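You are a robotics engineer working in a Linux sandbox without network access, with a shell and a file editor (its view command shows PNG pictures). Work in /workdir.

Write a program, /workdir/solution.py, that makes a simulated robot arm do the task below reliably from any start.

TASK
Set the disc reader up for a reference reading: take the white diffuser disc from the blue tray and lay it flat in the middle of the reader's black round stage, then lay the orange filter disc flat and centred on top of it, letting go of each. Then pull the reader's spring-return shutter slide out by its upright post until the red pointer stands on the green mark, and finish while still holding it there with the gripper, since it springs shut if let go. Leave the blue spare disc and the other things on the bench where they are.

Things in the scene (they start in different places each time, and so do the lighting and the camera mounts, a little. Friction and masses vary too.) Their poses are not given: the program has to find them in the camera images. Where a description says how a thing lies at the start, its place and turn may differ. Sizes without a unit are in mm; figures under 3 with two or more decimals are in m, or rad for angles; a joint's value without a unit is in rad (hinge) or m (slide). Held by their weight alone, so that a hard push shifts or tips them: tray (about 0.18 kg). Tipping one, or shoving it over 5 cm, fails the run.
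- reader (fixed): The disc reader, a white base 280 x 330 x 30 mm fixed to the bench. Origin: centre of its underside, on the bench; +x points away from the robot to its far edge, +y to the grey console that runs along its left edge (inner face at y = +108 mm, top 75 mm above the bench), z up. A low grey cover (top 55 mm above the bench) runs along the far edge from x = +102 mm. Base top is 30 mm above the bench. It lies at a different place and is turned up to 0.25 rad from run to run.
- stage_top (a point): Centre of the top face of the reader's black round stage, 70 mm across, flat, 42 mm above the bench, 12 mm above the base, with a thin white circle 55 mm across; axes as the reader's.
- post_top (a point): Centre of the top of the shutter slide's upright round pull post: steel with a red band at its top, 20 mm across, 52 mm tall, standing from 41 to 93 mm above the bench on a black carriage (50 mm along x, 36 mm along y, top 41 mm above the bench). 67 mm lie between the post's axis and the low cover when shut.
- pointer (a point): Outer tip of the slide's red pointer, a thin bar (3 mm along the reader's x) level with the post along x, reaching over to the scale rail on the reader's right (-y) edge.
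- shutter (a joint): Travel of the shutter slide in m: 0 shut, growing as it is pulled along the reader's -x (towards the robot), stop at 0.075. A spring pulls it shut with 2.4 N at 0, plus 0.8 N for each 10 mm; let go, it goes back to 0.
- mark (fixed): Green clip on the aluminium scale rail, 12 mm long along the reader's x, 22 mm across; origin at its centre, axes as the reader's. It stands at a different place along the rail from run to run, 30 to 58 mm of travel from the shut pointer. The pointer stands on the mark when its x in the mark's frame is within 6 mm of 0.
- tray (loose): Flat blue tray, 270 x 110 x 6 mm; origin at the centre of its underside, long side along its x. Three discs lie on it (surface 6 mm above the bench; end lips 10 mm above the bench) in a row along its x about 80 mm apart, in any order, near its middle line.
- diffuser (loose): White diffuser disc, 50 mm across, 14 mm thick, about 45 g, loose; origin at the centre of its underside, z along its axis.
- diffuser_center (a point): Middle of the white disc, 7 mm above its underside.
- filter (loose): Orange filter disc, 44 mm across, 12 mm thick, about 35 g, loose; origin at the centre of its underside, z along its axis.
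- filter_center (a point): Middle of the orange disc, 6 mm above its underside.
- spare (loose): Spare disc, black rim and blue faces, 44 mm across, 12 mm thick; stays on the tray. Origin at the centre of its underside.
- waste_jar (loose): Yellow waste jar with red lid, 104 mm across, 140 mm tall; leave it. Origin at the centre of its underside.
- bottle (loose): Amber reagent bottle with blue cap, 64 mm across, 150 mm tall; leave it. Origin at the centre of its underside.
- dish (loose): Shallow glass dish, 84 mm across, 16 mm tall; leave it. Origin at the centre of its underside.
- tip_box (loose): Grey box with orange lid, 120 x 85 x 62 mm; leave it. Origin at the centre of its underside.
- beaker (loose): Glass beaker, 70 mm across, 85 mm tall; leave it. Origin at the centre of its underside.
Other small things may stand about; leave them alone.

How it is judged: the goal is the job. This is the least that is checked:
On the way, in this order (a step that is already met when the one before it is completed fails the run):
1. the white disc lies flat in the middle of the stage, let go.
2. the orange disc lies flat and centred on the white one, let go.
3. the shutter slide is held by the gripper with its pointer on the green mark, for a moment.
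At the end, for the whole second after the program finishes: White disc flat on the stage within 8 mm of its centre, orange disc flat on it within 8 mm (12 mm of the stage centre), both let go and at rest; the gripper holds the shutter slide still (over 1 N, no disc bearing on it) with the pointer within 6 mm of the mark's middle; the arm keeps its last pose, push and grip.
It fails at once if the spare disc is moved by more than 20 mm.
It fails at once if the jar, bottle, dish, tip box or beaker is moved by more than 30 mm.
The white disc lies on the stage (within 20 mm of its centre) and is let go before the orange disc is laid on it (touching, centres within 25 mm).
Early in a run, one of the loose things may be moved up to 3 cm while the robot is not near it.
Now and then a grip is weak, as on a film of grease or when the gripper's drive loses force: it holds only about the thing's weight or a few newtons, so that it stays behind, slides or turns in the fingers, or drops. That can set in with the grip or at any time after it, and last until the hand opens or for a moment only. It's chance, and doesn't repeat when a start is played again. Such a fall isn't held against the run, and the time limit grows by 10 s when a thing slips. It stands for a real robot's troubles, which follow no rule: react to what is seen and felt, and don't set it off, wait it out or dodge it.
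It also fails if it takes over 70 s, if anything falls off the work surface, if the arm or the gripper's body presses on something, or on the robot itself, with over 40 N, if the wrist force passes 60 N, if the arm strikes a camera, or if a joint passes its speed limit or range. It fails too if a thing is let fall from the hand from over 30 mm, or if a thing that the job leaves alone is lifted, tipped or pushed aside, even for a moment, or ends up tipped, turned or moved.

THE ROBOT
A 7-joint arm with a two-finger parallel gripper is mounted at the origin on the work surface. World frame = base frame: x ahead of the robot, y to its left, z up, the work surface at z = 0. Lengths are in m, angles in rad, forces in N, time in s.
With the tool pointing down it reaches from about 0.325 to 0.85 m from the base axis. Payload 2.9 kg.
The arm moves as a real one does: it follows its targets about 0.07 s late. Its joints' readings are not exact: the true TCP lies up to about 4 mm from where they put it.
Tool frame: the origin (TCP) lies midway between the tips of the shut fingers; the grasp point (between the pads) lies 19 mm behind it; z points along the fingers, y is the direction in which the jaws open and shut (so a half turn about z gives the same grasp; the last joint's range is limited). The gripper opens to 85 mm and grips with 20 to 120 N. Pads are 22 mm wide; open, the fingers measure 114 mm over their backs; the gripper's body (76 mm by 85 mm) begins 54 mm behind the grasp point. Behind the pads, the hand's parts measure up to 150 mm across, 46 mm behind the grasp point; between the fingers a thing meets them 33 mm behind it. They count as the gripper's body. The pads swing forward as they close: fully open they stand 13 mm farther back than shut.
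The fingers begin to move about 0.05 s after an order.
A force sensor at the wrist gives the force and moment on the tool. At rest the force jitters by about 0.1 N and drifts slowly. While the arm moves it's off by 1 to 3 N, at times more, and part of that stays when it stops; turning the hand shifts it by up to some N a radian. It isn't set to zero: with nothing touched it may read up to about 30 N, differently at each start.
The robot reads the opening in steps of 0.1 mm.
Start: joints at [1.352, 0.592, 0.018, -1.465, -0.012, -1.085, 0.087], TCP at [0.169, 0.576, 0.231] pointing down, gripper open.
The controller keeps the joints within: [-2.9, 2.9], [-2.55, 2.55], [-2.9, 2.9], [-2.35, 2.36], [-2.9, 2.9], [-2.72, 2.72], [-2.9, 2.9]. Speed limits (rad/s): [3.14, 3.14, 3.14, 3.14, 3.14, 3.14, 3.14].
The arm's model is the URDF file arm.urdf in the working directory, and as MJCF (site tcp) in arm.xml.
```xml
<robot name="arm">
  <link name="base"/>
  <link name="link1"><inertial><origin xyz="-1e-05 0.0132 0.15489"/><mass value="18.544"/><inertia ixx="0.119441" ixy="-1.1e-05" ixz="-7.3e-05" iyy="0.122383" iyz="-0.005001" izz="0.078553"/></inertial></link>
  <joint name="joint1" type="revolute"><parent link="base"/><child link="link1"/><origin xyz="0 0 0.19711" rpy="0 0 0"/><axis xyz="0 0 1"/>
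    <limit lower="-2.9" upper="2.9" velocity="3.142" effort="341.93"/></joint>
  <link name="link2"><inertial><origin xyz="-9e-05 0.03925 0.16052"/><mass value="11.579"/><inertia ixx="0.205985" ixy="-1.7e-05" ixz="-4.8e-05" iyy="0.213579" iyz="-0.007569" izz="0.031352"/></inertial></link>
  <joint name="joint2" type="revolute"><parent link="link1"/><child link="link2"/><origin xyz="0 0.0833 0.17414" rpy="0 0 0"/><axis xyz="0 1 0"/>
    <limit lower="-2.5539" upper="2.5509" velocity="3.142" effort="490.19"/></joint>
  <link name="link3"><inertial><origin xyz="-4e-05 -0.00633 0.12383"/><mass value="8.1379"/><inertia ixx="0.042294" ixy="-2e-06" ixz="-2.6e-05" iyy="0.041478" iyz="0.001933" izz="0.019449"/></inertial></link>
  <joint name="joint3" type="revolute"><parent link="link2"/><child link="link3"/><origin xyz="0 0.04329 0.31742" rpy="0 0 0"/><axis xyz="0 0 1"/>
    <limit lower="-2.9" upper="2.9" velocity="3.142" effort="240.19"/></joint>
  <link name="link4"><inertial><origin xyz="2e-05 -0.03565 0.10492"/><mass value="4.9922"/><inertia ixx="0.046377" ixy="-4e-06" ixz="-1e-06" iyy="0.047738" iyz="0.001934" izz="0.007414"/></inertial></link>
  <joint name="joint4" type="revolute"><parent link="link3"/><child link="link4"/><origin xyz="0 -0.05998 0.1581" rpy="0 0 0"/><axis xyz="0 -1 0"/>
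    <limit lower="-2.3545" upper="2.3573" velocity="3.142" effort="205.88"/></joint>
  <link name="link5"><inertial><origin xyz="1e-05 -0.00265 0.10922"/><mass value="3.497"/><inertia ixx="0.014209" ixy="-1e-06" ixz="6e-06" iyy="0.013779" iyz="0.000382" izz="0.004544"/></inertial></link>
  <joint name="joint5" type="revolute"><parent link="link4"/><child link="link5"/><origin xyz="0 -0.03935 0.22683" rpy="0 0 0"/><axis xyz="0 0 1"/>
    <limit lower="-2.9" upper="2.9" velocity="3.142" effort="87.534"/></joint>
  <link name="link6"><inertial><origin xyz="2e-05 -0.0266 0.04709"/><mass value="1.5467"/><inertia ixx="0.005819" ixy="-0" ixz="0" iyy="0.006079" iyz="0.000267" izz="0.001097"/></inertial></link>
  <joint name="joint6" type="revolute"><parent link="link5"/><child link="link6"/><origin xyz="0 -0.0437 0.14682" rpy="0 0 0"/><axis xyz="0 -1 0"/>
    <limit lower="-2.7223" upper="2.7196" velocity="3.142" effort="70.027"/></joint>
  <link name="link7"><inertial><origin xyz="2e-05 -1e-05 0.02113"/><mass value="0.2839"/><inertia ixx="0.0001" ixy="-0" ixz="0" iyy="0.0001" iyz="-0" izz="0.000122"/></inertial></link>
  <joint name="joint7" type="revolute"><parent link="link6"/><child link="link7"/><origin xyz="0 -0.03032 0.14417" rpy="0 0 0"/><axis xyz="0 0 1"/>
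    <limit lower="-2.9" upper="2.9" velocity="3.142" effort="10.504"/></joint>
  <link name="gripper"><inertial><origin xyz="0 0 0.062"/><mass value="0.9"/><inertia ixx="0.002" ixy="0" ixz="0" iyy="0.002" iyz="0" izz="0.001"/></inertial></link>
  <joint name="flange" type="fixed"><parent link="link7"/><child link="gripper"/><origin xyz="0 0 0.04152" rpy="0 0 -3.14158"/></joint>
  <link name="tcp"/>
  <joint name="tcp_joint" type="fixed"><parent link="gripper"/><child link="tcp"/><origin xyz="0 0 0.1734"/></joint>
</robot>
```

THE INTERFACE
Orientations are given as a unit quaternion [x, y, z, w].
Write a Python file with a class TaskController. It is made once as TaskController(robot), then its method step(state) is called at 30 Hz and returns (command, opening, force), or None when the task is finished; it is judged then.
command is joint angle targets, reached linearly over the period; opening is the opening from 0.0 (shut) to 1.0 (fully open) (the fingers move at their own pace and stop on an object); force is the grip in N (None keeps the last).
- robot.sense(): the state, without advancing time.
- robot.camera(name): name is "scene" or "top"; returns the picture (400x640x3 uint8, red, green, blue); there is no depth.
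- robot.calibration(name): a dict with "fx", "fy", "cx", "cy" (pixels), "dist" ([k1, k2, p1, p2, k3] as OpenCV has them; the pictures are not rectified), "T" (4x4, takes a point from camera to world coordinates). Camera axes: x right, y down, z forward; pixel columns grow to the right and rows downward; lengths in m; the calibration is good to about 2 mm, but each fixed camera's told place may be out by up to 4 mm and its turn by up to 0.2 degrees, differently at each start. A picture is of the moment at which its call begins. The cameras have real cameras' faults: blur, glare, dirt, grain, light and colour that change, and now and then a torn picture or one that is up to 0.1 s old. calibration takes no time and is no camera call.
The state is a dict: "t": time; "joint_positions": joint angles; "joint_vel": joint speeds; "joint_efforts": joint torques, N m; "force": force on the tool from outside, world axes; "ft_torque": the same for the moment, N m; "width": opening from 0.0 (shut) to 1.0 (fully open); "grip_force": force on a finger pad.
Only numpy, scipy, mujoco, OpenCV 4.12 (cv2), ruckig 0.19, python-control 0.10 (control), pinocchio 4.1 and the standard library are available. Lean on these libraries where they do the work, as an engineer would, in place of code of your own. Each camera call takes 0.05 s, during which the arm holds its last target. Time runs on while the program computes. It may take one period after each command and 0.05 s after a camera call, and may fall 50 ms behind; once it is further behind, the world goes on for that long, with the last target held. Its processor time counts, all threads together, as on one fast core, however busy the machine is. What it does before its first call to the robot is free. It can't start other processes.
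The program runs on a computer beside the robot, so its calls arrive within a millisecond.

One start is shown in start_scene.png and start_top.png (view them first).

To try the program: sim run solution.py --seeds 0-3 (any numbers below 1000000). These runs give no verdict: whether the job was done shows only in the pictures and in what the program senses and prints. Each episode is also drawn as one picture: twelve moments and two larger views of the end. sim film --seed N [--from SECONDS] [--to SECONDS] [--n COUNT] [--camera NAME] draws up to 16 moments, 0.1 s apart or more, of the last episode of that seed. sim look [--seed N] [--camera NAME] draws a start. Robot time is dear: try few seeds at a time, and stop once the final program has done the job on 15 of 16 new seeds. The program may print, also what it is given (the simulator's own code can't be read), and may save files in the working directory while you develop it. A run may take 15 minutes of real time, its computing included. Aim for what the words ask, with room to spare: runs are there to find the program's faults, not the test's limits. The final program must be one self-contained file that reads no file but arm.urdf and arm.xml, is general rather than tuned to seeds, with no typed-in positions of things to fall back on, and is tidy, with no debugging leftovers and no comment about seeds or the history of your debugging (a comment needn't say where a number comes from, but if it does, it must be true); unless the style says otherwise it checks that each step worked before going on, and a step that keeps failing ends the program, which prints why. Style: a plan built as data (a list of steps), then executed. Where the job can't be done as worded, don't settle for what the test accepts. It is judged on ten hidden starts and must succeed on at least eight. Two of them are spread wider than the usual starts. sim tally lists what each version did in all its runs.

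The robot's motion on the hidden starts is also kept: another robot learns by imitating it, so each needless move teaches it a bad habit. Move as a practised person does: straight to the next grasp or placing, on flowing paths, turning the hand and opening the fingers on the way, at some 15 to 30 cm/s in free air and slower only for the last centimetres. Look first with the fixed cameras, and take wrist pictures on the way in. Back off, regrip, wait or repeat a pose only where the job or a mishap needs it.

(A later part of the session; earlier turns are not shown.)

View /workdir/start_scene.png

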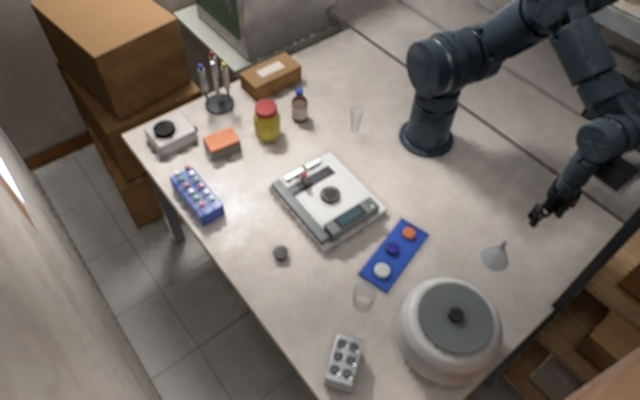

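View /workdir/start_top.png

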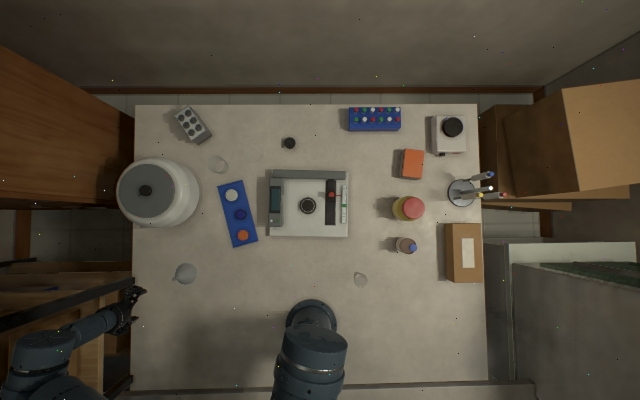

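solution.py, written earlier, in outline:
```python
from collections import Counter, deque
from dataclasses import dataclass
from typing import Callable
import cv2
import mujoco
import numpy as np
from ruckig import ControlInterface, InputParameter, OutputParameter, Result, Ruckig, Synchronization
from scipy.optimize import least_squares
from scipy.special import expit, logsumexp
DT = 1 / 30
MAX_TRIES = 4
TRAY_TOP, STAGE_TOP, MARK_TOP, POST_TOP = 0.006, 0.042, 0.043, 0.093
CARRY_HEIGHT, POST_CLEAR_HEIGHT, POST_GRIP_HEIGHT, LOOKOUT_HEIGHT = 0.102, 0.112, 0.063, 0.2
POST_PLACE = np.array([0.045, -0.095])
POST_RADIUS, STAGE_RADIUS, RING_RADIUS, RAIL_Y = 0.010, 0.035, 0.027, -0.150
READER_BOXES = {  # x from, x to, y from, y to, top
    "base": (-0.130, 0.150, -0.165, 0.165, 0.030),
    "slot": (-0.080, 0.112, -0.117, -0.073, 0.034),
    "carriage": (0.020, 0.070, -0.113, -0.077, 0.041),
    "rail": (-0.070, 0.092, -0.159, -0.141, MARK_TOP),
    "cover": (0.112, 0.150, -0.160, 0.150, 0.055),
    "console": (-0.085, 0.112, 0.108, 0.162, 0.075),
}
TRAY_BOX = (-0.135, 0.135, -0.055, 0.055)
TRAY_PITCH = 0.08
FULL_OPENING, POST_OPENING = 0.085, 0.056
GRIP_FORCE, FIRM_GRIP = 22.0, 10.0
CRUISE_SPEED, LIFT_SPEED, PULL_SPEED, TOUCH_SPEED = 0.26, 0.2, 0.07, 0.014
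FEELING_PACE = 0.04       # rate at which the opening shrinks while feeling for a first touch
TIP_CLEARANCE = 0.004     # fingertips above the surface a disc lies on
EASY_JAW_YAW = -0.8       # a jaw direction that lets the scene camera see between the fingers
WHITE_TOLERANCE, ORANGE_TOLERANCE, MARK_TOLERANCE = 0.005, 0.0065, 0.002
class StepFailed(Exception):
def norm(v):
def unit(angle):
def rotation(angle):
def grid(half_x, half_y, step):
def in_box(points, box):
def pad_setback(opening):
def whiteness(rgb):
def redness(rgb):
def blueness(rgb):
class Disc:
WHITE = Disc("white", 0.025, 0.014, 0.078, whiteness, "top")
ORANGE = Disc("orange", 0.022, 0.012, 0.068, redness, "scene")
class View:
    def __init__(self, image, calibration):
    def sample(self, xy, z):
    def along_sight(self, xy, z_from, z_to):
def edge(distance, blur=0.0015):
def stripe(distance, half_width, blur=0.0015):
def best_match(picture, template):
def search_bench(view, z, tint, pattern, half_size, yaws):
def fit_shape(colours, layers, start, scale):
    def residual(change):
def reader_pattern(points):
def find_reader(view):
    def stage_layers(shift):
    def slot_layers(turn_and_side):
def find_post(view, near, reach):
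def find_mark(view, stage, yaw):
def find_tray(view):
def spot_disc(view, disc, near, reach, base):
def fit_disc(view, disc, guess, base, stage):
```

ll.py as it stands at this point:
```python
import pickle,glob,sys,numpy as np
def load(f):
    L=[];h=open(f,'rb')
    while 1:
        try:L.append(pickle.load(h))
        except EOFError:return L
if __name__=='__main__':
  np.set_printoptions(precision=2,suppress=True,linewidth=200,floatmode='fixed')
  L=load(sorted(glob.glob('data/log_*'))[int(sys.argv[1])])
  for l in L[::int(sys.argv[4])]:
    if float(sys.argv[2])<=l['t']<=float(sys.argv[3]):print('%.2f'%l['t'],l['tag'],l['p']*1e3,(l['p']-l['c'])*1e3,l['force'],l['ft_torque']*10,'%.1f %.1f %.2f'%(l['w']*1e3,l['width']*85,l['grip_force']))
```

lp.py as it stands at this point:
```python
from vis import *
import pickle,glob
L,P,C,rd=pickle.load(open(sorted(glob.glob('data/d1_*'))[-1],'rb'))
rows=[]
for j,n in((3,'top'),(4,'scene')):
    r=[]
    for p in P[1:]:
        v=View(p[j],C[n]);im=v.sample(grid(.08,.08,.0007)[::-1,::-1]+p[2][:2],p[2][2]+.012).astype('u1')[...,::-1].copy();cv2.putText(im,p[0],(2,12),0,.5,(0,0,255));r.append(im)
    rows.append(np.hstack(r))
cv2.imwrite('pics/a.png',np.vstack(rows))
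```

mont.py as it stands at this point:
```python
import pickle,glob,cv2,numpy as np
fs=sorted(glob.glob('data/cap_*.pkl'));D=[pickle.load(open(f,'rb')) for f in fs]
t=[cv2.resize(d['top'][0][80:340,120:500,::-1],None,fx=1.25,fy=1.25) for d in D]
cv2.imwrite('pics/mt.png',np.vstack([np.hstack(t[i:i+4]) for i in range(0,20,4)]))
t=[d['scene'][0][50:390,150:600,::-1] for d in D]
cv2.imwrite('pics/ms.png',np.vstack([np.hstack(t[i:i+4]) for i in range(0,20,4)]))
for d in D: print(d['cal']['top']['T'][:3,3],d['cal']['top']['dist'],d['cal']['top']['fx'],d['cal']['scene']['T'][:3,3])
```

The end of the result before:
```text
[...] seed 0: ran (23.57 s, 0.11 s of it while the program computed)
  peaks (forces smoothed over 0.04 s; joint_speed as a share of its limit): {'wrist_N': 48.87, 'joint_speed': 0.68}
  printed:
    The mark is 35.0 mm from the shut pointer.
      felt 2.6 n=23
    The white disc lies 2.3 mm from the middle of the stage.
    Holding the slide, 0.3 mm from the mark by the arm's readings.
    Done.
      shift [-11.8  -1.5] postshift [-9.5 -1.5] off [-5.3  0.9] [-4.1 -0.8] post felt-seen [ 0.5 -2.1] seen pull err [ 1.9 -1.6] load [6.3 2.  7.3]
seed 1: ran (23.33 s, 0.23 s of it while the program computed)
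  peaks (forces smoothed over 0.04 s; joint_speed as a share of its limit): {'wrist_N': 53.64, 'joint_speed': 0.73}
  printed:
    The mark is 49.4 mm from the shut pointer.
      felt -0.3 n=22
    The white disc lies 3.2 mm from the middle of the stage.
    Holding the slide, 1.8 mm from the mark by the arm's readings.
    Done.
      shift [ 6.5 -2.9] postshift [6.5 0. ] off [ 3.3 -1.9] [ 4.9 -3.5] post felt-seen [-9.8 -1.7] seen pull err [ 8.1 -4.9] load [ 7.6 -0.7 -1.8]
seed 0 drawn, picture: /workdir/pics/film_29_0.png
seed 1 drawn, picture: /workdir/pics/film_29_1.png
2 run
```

```bash
cd /workdir; cat > pl.py <<'E'
import sys,glob,numpy as np,cv2
from ll import load
def plot(L):
    t=np.array([l['t'] for l in L]);p=np.array([l['p'] for l in L]);F=np.array([l['force'] for l in L]);F=F-F[0]
    v=np.r_[0,np.linalg.norm(np.diff(p,axis=0),axis=1)/np.diff(t)]
    im=np.full((420,1800,3),255,'u1');X=(t/max(t[-1],20)*1780+10)
    def d(y,c):cv2.polylines(im,[np.c_[X,y].astype('i4')],False,c,1,cv2.LINE_AA)
    for y in(220,170,120,70,330,290,370):im[y]=210
    d(220-p[:,2]*1000/2*2,(255,0,0));d(220-v*500,(0,150,0));d(220-np.array([l['width'] for l in L])*85,(150,150,150))
    for k,c in enumerate([(0,0,255),(0,150,0),(255,0,0)]):d(330-F[:,k]*2,c)
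    for s in range(int(t[-1])+1):cv2.putText(im,str(s),(int(s/max(t[-1],20)*1780+10),415),0,.4,0)
    last=None;n=0
    for l,x in zip(L,X):
        if l['tag']!=last:last=l['tag'];n+=1;im[:,int(x)]=180;cv2.putText(im,last,(int(x),12+n%3*12),0,.4,0)
    return im
fs=sorted(glob.glob('data/log_*'));cv2.imwrite('pics/a.png',np.vstack([plot(load(fs[int(i)])) for i in sys.argv[1:]]))
E
python pl.py -2 -1; python ll.py -1 0 30 1 | grep -E "post|pull" | tail -85 | head -60
```

View /workdir/pics/a.png

```text
14.12 reach_for_post [ 579.45 -111.38  118.11] [ 3.00 13.77  6.45] [  4.40   7.23 -10.56] [ 1.47 -1.94 -0.67] 56.0 55.9 0.00
14.16 reach_for_post [ 580.02 -116.86  117.99] [ 2.89 11.94  7.15] [  4.00   7.89 -10.63] [ 1.40 -1.94 -0.69] 56.0 55.9 0.00
14.19 reach_for_post [ 580.68 -122.04  117.92] [2.87 9.57 8.68] [  3.58   6.46 -10.87] [ 1.19 -1.83 -0.70] 56.0 55.9 0.00
14.22 reach_for_post [ 581.47 -126.71  117.73] [ 2.98  6.90 11.06] [  4.12   6.91 -10.62] [ 1.20 -1.62 -0.74] 56.0 55.9 0.00
14.26 reach_for_post [ 582.39 -130.63  117.18] [ 3.22  4.26 14.07] [  3.66   5.65 -10.99] [ 1.11 -1.66 -0.85] 56.0 55.9 0.00
14.29 reach_for_post [ 583.16 -133.66  116.04] [ 3.42  1.98 17.31] [ 4.21  6.54 -9.47] [ 0.99 -2.10 -0.51] 56.0 55.9 0.00
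14.32 reach_for_post [ 583.21 -135.63  114.04] [ 3.12  0.37 20.24] [ 4.18  6.40 -9.80] [ 0.97 -2.50 -0.75] 56.0 55.9 0.00
14.36 reach_for_post [ 582.40 -136.60  110.98] [ 2.20 -0.49 22.39] [ 3.82  5.90 -9.65] [ 1.15 -2.23 -0.88] 56.0 55.9 0.00
14.39 reach_for_post [ 581.46 -136.85  106.73] [ 1.25 -0.74 23.41] [ 2.93  6.21 -9.51] [ 1.33 -1.06 -0.43] 56.0 55.9 0.00
14.43 reach_for_post [ 581.92 -136.90  101.56] [ 1.71 -0.78 23.29] [  1.37   6.90 -10.80] [ 1.55 -0.36 -0.72] 56.0 55.9 0.00
14.46 reach_for_post [ 584.16 -136.89   95.99] [ 3.95 -0.77 22.28] [  3.40   6.65 -10.76] [ 1.53 -1.94 -0.65] 56.0 55.9 0.00
14.49 reach_for_post [ 586.33 -136.82   90.18] [ 6.13 -0.71 20.29] [  4.58   7.63 -10.01] [ 1.91 -2.87 -0.68] 56.0 55.9 0.00
14.53 reach_for_post [ 586.94 -136.76   84.09] [ 6.73 -0.64 17.11] [ 5.26  7.41 -9.67] [ 1.61 -3.12 -0.71] 56.0 55.9 0.00
14.56 reach_for_post [ 585.62 -136.62   77.77] [ 5.41 -0.50 12.82] [  4.74   6.64 -10.89] [ 1.61 -2.59 -0.72] 56.0 55.9 0.00
14.59 reach_for_post [ 583.20 -136.31   71.74] [ 2.99 -0.20  8.08] [  3.87   7.22 -12.01] [ 1.44 -2.15 -0.65] 56.0 55.9 0.00
14.62 reach_for_post [ 580.69 -135.81   66.71] [0.48 0.30 3.55] [  2.77   6.39 -12.52] [ 1.62 -1.44 -0.87] 56.0 55.9 0.00
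14.66 reach_for_post [ 578.78 -135.32   63.20] [-1.43  0.79 -0.04] [  2.12   7.02 -12.57] [ 1.89 -1.58 -0.97] 56.0 55.9 0.00
14.69 reach_for_post [ 577.72 -135.01   61.25] [-2.49  1.11 -2.37] [  2.79   7.32 -12.26] [ 1.63 -1.81 -0.64] 56.0 55.9 0.00
14.72 reach_for_post [ 577.41 -134.97   60.67] [-2.80  1.14 -3.40] [  2.72   7.14 -11.88] [ 1.96 -1.62 -0.80] 56.0 55.9 0.00
14.76 reach_for_post [ 577.79 -135.22   61.13] [-2.42  0.90 -3.18] [  2.90   7.16 -11.04] [ 1.97 -1.77 -0.71] 56.0 55.9 0.00
14.79 reach_for_post [ 578.49 -135.52   61.84] [-1.72  0.60 -2.31] [ 3.85  6.62 -9.81] [ 1.49 -2.38 -0.58] 56.0 55.9 0.00
14.82 reach_for_post [ 578.54 -135.47   61.91] [-1.66  0.64 -1.82] [ 3.66  6.98 -9.85] [ 1.44 -2.43 -0.77] 56.0 55.9 0.00
14.86 reach_for_post [ 578.05 -135.20   61.41] [-2.15  0.91 -1.87] [  2.85   6.84 -11.20] [ 1.74 -1.89 -0.74] 56.0 55.9 0.00
14.89 reach_for_post [ 577.74 -135.06   61.02] [-2.47  1.05 -2.01] [  2.97   7.06 -11.21] [ 1.99 -1.84 -0.63] 56.0 55.9 0.00
14.93 reach_for_post [ 577.87 -135.19   61.16] [-2.34  0.92 -1.84] [  3.48   6.73 -11.38] [ 1.76 -1.97 -0.78] 56.0 55.9 0.00
20.16 grip_post [ 580.33 -138.05   64.38] [ 0.13 -1.94  1.38] [  3.51   6.84 -10.80] [ 1.74 -1.94 -0.79] 54.3 55.9 0.00
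20.19 grip_post [ 579.98 -138.00   64.15] [-0.23 -1.88  1.15] [  3.33   7.06 -10.64] [ 1.73 -1.90 -0.63] 52.7 55.9 0.00
20.23 grip_post [ 579.82 -137.93   64.11] [-0.39 -1.81  1.11] [  3.01   7.23 -10.89] [ 1.92 -1.67 -0.43] 51.0 54.9 0.00
20.26 grip_post [ 579.81 -137.94   64.12] [-0.40 -1.82  1.12] [  3.43   7.33 -10.57] [ 1.85 -1.79 -0.65] 49.3 53.3 0.00
20.29 grip_post [ 579.84 -138.02   64.01] [-0.37 -1.91  1.01] [  3.58   6.91 -10.53] [ 1.68 -2.16 -0.83] 47.7 51.7 0.00
20.32 grip_post [ 579.64 -138.05   63.66] [-0.57 -1.94  0.66] [  3.82   7.11 -10.71] [ 1.85 -2.17 -0.81] 46.0 50.0 0.00
20.36 grip_post [ 579.27 -138.00   63.19] [-0.94 -1.89  0.19] [  2.86   6.98 -11.02] [ 1.67 -1.78 -0.61] 44.3 48.4 0.00
20.39 grip_post [ 579.10 -137.92   62.84] [-1.11 -1.80 -0.16] [  3.29   6.90 -10.70] [ 1.73 -1.89 -0.69] 42.7 46.6 0.00
20.43 grip_post [ 579.09 -137.90   62.67] [-1.12 -1.79 -0.33] [  3.48   6.76 -11.11] [ 1.74 -1.93 -0.81] 41.0 45.0 0.00
20.46 grip_post [ 579.05 -137.89   62.59] [-1.15 -1.78 -0.41] [  3.48   6.95 -10.80] [ 1.67 -2.06 -0.66] 39.3 43.3 0.00
20.49 grip_post [ 579.00 -137.91   62.52] [-1.21 -1.79 -0.48] [  3.24   6.86 -10.98] [ 1.54 -2.04 -0.82] 37.7 41.7 0.00
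20.52 grip_post [ 578.96 -137.92   62.47] [-1.24 -1.81 -0.53] [  3.64   6.86 -10.71] [ 1.67 -2.13 -0.60] 36.0 40.0 0.00
20.56 grip_post [ 578.97 -137.92   62.47] [-1.24 -1.80 -0.53] [  3.59   6.84 -10.83] [ 1.79 -2.13 -0.85] 34.3 38.4 0.00
20.59 grip_post [ 578.99 -137.91   62.50] [-1.22 -1.80 -0.50] [  4.00   6.78 -10.78] [ 1.74 -2.12 -0.84] 32.7 36.8 0.00
20.62 grip_post [ 579.03 -137.89   62.53] [-1.18 -1.78 -0.47] [  3.61   7.15 -10.82] [ 1.76 -2.13 -0.70] 31.0 35.0 0.00
20.66 grip_post [ 579.01 -137.90   62.52] [-1.19 -1.79 -0.48] [  3.56   6.95 -11.01] [ 1.71 -2.29 -0.77] 29.3 33.4 0.00
20.69 grip_post [ 578.98 -137.91   62.48] [-1.23 -1.80 -0.52] [  3.82   6.89 -10.47] [ 2.02 -2.20 -0.74] 27.7 31.7 0.00
20.73 grip_post [ 578.97 -137.93   62.48] [-1.24 -1.81 -0.52] [  3.32   7.11 -10.90] [ 1.68 -2.13 -0.89] 26.0 30.1 0.00
20.76 grip_post [ 579.20 -137.98   62.51] [-1.01 -1.86 -0.49] [  5.54   6.47 -10.34] [ 1.06 -6.02 -0.99] 0.0 28.3 0.91
20.79 grip_post [ 579.75 -138.08   62.70] [-0.46 -1.97 -0.30] [  7.14   5.11 -12.01] [-0.76 -7.04 -1.00] 0.0 26.7 1.09
20.82 grip_post [ 579.73 -138.12   62.74] [-0.48 -2.00 -0.26] [ 7.30  5.80 -9.83] [ 0.65 -6.75 -0.91] 0.0 24.7 0.57
20.86 grip_post [ 579.83 -138.13   62.85] [-0.38 -2.02 -0.15] [ 7.41  5.71 -9.22] [ 0.19 -7.03 -0.89] 0.0 20.2 0.81
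20.89 pull_slide [ 579.86 -138.15   62.97] [-0.32 -2.04 -0.03] [  6.64   5.33 -10.35] [-0.54 -6.94 -0.82] 0.0 19.3 26.41
20.93 pull_slide [ 579.76 -138.15   62.93] [-0.25 -2.07 -0.07] [ 5.26  6.58 -5.55] [ 1.19 -6.16 -1.05] 0.0 19.3 26.95
20.96 pull_slide [ 579.85 -138.16   62.95] [ 0.31 -2.17 -0.05] [ 6.16  6.38 -6.73] [ 0.80 -6.93 -0.91] 0.0 19.3 26.90
20.99 pull_slide [ 579.84 -138.16   62.94] [ 1.21 -2.33 -0.06] [ 6.04  6.31 -7.19] [ 0.34 -6.95 -1.09] 0.0 19.3 26.90
21.02 pull_slide [ 579.85 -138.15   62.94] [ 2.66 -2.59 -0.06] [ 5.93  6.42 -6.51] [ 0.24 -6.85 -0.78] 0.0 19.3 26.91
21.06 pull_slide [ 579.93 -138.20   62.89] [ 4.62 -2.97 -0.11] [ 5.99  6.73 -0.52] [ 2.36 -6.28 -0.89] 0.0 19.3 27.56
21.09 pull_slide [ 579.91 -138.20   62.82] [ 6.75 -3.36 -0.18] [7.69 7.70 6.61] [ 4.46 -7.71 -0.82] 0.0 19.3 28.37
21.12 pull_slide [ 579.44 -138.15   62.68] [ 8.56 -3.72 -0.32] [ 7.75 10.61 21.99] [10.40 -8.39 -0.86] 0.0 19.3 30.06
21.16 pull_slide [ 578.70 -138.00   62.57] [10.11 -3.99 -0.43] [ 8.96 11.90 35.01] [14.13 -9.89 -1.18] 0.0 19.3 31.59
21.19 pull_slide [ 577.33 -137.68   62.52] [11.04 -4.08 -0.48] [ 9.78 13.06 41.19] [ 16.72 -10.85  -1.17] 0.0 19.3 32.30
21.23 pull_slide [ 575.24 -137.20   62.52] [11.25 -4.01 -0.48] [10.72 14.16 38.54] [ 19.60 -11.79  -1.17] 0.0 19.3 32.19
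21.26 pull_slide [ 572.78 -136.61   62.56] [11.09 -3.84 -0.44] [10.68 14.85 34.04] [ 20.09 -12.87  -1.15] 0.0 19.3 31.52
21.29 pull_slide [ 570.08 -135.95   62.59] [10.68 -3.59 -0.41] [10.05 15.82 27.78] [ 19.75 -13.55  -1.08] 0.0 19.3 30.84
```

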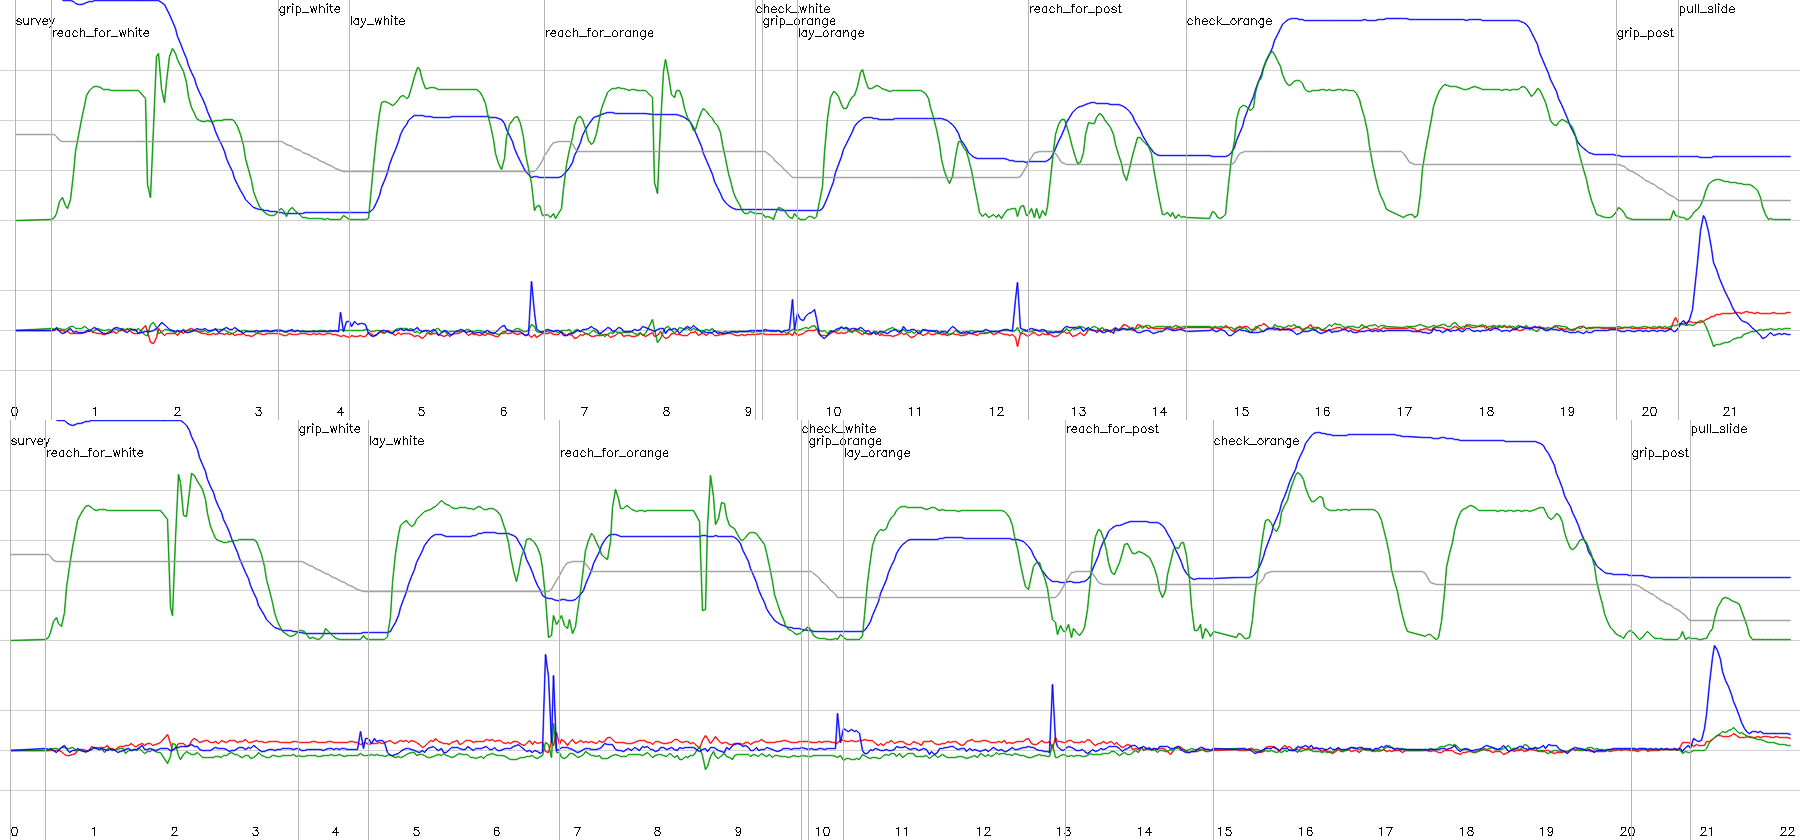

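```bash
cd /workdir; python ll.py -2 19.8 21.2 1; cat > idj.py <<'E'
from solution import *
from ll import load
import glob,pickle
np.set_printoptions(precision=3,suppress=True,linewidth=200)
K=Kinematics();ims=[]
for f in sorted(glob.glob('data/log_*'))[-2:]:
    L=load(f);q=np.array(L[0]['joint_positions']);C=[]
    for l in L:q=K.inverse(q,l['c']+l['trim'],l['yaw']);C.append(q)
    C=np.array(C);Q=np.array([l['joint_positions'] for l in L])
    im=np.full((480,1800,3),255,'u1');X=np.arange(len(L))*1800/len(L)
    for r,j in enumerate((0,1,3,5)):
        e=(C[:-1,j]-Q[1:,j]);v=np.diff(C[:,j],prepend=C[0,j])[:-1]*30;vl=np.roll(v,1)
        A=np.c_[vl,np.gradient(vl)*30,np.tanh(vl/.01)];b=np.linalg.lstsq(A[40:],e[40:],rcond=None)[0];print(j,b*1e3,(e-A@b)[40:].std()*1e3)
        im[60+r*120]=200
        for y,c in((e-b[0]*vl,(0,0,255)),(vl*.02,(255,0,0))):cv2.polylines(im,[np.c_[X[:-1],60+r*120-y*4000].astype('i4')],False,c,1,cv2.LINE_AA)
    ims.append(im)
cv2.imwrite('pics/a.png',np.vstack(ims))
r=[]
for f in sorted(glob.glob('data/pics_*'))[-2:]:
    P,C,st=pickle.load(open(f,'rb'))
    for t,n,im in P:
        if n=='scene' and 14<t<16:
            v=View(im,C[n]);g,c=spot_disc(v,ORANGE,st,.025,.056);print(t,(g-st)*1e3,c,fit_disc(v,ORANGE,g,.056,g));r.append(v.sample(grid(.06,.06,.0007)+st,.068)[::-1,::-1,::-1])
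cv2.imwrite('pics/b.png',np.hstack(r))
E
python idj.py
```

View /workdir/pics/a.png

View /workdir/pics/b.png

```text
19.82 grip_post [525.88 -39.66  63.21] [-1.73 -2.11  0.21] [ 2.44 -5.09 -2.54] [-0.80  0.21 -0.25] 47.7 51.7 0.00
19.86 grip_post [525.79 -39.66  63.12] [-1.82 -2.11  0.12] [ 2.41 -5.01 -2.55] [-0.85 -0.21 -0.44] 46.0 50.0 0.00
19.89 grip_post [525.75 -39.64  63.08] [-1.87 -2.09  0.08] [ 2.29 -4.69 -2.89] [-0.84 -0.04 -0.46] 44.3 48.4 0.00
19.93 grip_post [525.75 -39.66  63.10] [-1.86 -2.11  0.10] [ 2.33 -4.97 -3.10] [-0.75  0.04 -0.29] 42.7 46.6 0.00
19.96 grip_post [525.76 -39.70  63.13] [-1.85 -2.16  0.13] [ 2.19 -4.88 -2.39] [-0.77 -0.15 -0.35] 41.0 45.0 0.00
19.99 grip_post [525.74 -39.72  63.12] [-1.87 -2.17  0.12] [ 2.33 -5.13 -2.59] [-0.92  0.08 -0.29] 39.3 43.3 0.00
20.02 grip_post [525.69 -39.71  63.09] [-1.92 -2.16  0.09] [ 2.26 -4.83 -2.85] [-0.81 -0.17 -0.53] 37.7 41.7 0.00
20.06 grip_post [525.65 -39.70  63.07] [-1.96 -2.15  0.07] [ 1.98 -4.74 -2.47] [-0.76  0.12 -0.40] 36.0 40.0 0.00
20.09 grip_post [525.63 -39.71  63.07] [-1.98 -2.16  0.07] [ 2.47 -4.88 -2.76] [-0.87 -0.04 -0.31] 34.3 38.4 0.00
20.12 grip_post [525.61 -39.73  63.07] [-2.00 -2.18  0.07] [ 2.10 -4.94 -2.46] [-0.73 -0.22 -0.40] 32.7 36.8 0.00
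20.16 grip_post [525.60 -39.74  63.07] [-2.01 -2.19  0.07] [ 2.23 -4.76 -2.59] [-0.80 -0.04 -0.52] 31.0 35.0 0.00
20.19 grip_post [525.58 -39.74  63.05] [-2.03 -2.19  0.05] [ 2.12 -4.94 -2.77] [-0.82 -0.23 -0.37] 29.3 33.4 0.00
20.23 grip_post [525.57 -39.73  63.05] [-2.04 -2.18  0.05] [ 2.42 -4.76 -2.32] [-1.01 -0.01 -0.32] 27.7 31.7 0.00
20.26 grip_post [525.56 -39.73  63.05] [-2.05 -2.18  0.05] [ 2.13 -4.93 -2.51] [-0.75  0.16 -0.58] 26.0 30.1 0.00
20.29 grip_post [525.55 -39.74  63.06] [-2.06 -2.19  0.06] [ 2.28 -4.82 -2.70] [-0.71 -0.12 -0.64] 24.3 28.3 0.00
20.32 grip_post [525.55 -39.75  63.06] [-2.06 -2.20  0.06] [ 2.24 -4.90 -2.48] [-0.82 -0.00 -0.36] 22.7 26.7 0.00
20.36 grip_post [525.59 -39.74  63.04] [-2.03 -2.19  0.04] [ 1.81 -4.55 -1.28] [ 0.23 -3.11 -0.27] 0.0 25.0 1.42
20.39 grip_post [526.22 -39.61  63.18] [-1.39 -2.06  0.18] [ 5.61 -4.32 -2.69] [ 0.57 -4.84 -0.43] 0.0 23.4 1.18
20.43 grip_post [526.51 -39.52  63.24] [-1.10 -1.97  0.24] [ 7.43 -4.27 -2.78] [-0.63 -6.05 -0.53] 0.0 21.4 0.95
20.46 pull_slide [526.30 -39.60  63.37] [-1.28 -2.05  0.37] [ 4.73 -3.45 -1.16] [ 2.27 -3.26 -0.41] 0.0 19.3 24.77
20.49 pull_slide [526.17 -39.64  63.35] [-1.24 -2.04  0.35] [ 4.39 -3.31  1.53] [ 2.59 -3.71 -0.44] 0.0 19.3 24.91
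20.52 pull_slide [526.33 -39.60  63.34] [-0.61 -1.87  0.34] [ 4.84 -3.52  2.49] [ 1.68 -3.26 -0.44] 0.0 19.3 25.14
20.56 pull_slide [526.37 -39.58  63.35] [ 0.34 -1.62  0.35] [ 5.10 -4.14  0.75] [ 1.25 -4.65 -0.67] 0.0 19.3 24.93
20.59 pull_slide [526.29 -39.59  63.33] [ 1.70 -1.25  0.33] [ 5.44 -3.84  2.89] [ 2.01 -4.74 -0.49] 0.0 19.3 25.01
20.62 pull_slide [525.96 -39.66  63.28] [ 3.23 -0.84  0.28] [ 5.28 -4.16  8.30] [ 1.74 -5.28 -0.61] 0.0 19.3 25.60
20.66 pull_slide [525.41 -39.81  63.20] [ 4.80 -0.42  0.20] [ 5.04 -3.55 17.54] [ 3.10 -4.60 -0.60] 0.0 19.3 26.61
20.69 pull_slide [524.73 -39.97  63.07] [6.36 0.00 0.07] [ 5.22 -2.85 31.77] [ 3.90 -4.51 -0.54] 0.0 19.3 28.20
20.73 pull_slide [523.78 -40.20  62.94] [ 7.67  0.36 -0.06] [ 5.34 -1.87 47.78] [ 6.22 -4.44 -0.57] 0.0 19.3 29.95
20.76 pull_slide [522.40 -40.51  62.87] [ 8.55  0.65 -0.13] [ 5.64 -1.90 54.87] [ 5.81 -5.16 -1.02] 0.0 19.3 30.84
20.79 pull_slide [520.50 -40.89  62.88] [ 8.91  0.86 -0.12] [ 6.53 -4.16 53.29] [ 0.20 -7.05 -0.95] 0.0 19.3 30.68
20.82 pull_slide [518.17 -41.37  62.92] [ 8.84  0.97 -0.08] [ 7.13 -7.60 46.87] [-5.60 -8.81 -1.10] 0.0 19.3 29.93
20.86 pull_slide [515.63 -41.88  62.98] [ 8.55  1.06 -0.02] [  8.06 -11.81  38.66] [-13.29 -10.95  -1.14] 0.0 19.3 29.10
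20.89 pull_slide [513.03 -42.44  63.02] [8.21 1.09 0.02] [  8.36 -14.55  31.56] [-17.50 -12.72  -1.23] 0.0 19.3 28.27
20.93 pull_slide [510.38 -43.04  63.04] [7.82 1.08 0.04] [  9.07 -13.77  28.10] [-17.10 -13.25  -1.28] 0.0 19.3 27.81
20.96 pull_slide [507.76 -43.63  63.07] [7.45 1.08 0.07] [  9.11 -13.46  23.34] [-17.50 -13.99  -1.44] 0.0 19.3 27.32
20.99 pull_slide [505.21 -44.21  63.09] [7.15 1.09 0.09] [  9.68 -13.35  20.06] [-17.57 -14.67  -1.43] 0.0 19.3 26.95
21.02 pull_slide [502.71 -44.79  63.11] [6.92 1.10 0.11] [  9.83 -12.52  17.56] [-16.08 -15.22  -1.37] 0.0 19.3 26.62
21.06 pull_slide [500.23 -45.36  63.13] [6.69 1.12 0.13] [  9.41 -12.59  14.76] [-15.30 -15.58  -1.38] 0.0 19.3 26.28
21.09 pull_slide [497.76 -45.94  63.14] [6.48 1.14 0.14] [  9.86 -12.32  11.42] [-14.52 -16.15  -1.18] 0.0 19.3 25.96
21.12 pull_slide [495.31 -46.50  63.15] [6.29 1.17 0.15] [  9.90 -10.89   9.27] [-13.24 -16.39  -1.25] 0.0 19.3 25.70
21.16 pull_slide [492.89 -47.07  63.16] [6.12 1.20 0.16] [ 10.35 -10.58   6.39] [-11.99 -16.93  -1.35] 0.0 19.3 25.46
21.19 pull_slide [490.49 -47.62  63.17] [5.98 1.24 0.17] [  9.96 -10.03   4.45] [-11.27 -17.24  -1.40] 0.0 19.3 25.27
0 [72.559  2.02   2.624] 2.36923599643171
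1 [82.345  2.896  1.158] 4.046948248185258
3 [68.152  0.555  2.756] 3.3108646250725173
5 [69.97   0.311  2.555] 3.9507277300724697
0 [70.827  2.199  2.   ] 2.69055546687833
1 [80.192  4.134  1.23 ] 4.3583662662689475
3 [89.607 -0.452  0.701] 3.9191963154248457
5 [67.711  0.083  4.83 ] 4.896670917083476
14.425 [10.  2.] 0.33269832 [0.466 0.052]
14.425 [10.  4.] 0.3331373 [0.467 0.052]
14.425 [10.  4.] 0.33475038 [0.467 0.052]
14.425 [10.  4.] 0.33090585 [0.467 0.052]
14.425 [10.  4.] 0.33561593 [0.467 0.052]
14.9583 [-10.   2.] 0.2502149 [ 0.556 -0.027]
14.9583 [-8.  4.] 0.21312106 [ 0.556 -0.025]
14.9583 [-8.  4.] 0.22995146 [ 0.556 -0.025]
14.9583 [-8.  4.] 0.19651511 [ 0.556 -0.025]
14.9583 [-8.  4.] 0.21132246 [ 0.555 -0.026]
[ WARN:0@0.833] global loadsave.cpp:1063 imwrite_ Unsupported depth image for selected encoder is fallbacked to CV_8U.
```

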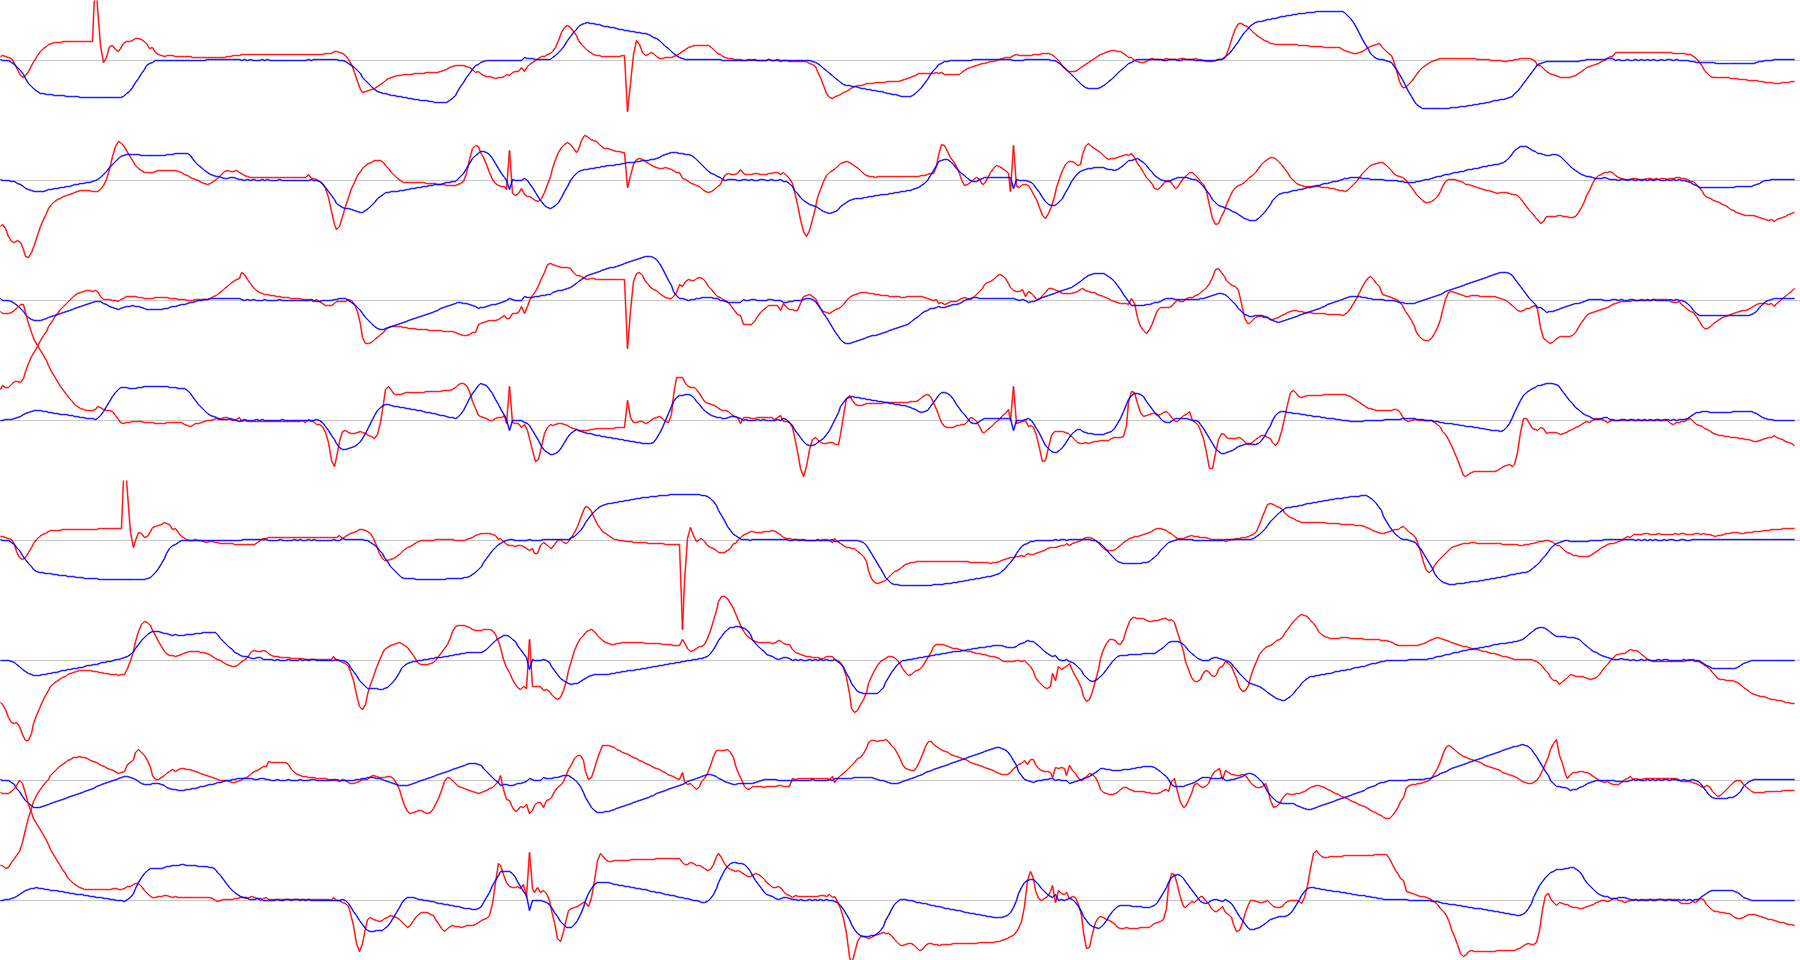

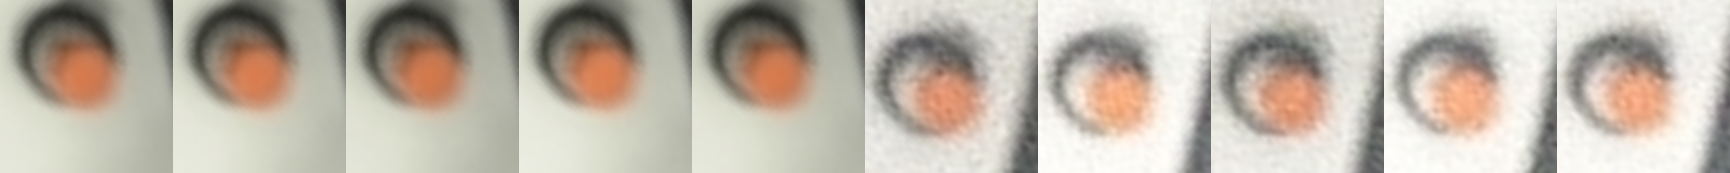

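```bash
cd /workdir; cat > cf.py <<'E'
from solution import *
import pickle,glob
d=pickle.load(open(sorted(glob.glob('data/cap_*.pkl'))[3],'rb'))
r=[]
for n in('top','scene'):
    v=View(np.mean(d[n],0),d['cal'][n]);row=[]
    for z in(0,.1,.16,.22):
        im=v.sample(grid(.35,.3,.0015)+[.48,.55],z)[::-1,::-1,::-1].astype('u1').copy()
        for k in range(2,9):im[int((.83-k/10)/.0015),::4]=(0,0,255);cv2.putText(im,str(k),(0,int((.83-k/10)/.0015)),0,.4,(0,0,255))
        for k in range(3,9):im[::4,int((.85-k/10)/.0015)]=(0,0,255);cv2.putText(im,str(k),(int((.85-k/10)/.0015),12),0,.4,(0,0,255))
        row.append(im)
    r.append(np.hstack(row))
cv2.imwrite('pics/a.png',np.vstack(r))
for k,T,H in((4,.12,.059),(4,.12,.2),(4.5,.15,.059),(4.5,.15,.1),(5,.15,.2),(6,.2,.1),(6,.2,.059)):
    p=Profile([H],[.9],[7.]);o=[]
    while p.position[0]>.003:
        a=p.position[0]+T*p.input.current_velocity[0];p.drive([-min(k*a+.008,.2) if a>0 else 0]);p.advance();o.append((p.position[0],-p.input.current_velocity[0]))
    o=np.array(o)[::-1];print(k,T,H,len(o)/30,o[:,1].max(),np.interp([.003,.005,.01,.02,.04],*o.T).round(3))
E
python cf.py
```

View /workdir/pics/a.png

```text
4 0.12 0.059 0.5333333333333333 0.17827604679120324 [0.054 0.081 0.123 0.166 0.166]
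4 0.12 0.2 1.7333333333333334 0.20000000000000007 [0.014 0.02  0.035 0.064 0.129]
4.5 0.15 0.059 0.5333333333333333 0.17992063492063493 [0.066 0.089 0.129 0.169 0.167]
4.5 0.15 0.1 1.2666666666666666 0.19911816578483252 [0.014 0.019 0.033 0.062 0.134]
5 0.15 0.2 1.7333333333333334 0.20000000000000007 [0.014 0.02  0.035 0.066 0.15 ]
6 0.2 0.1 1.3 0.19911816578483252 [0.012 0.018 0.033 0.061 0.132]
6 0.2 0.059 0.5333333333333333 0.17992063492063495 [0.066 0.089 0.129 0.169 0.167]
```

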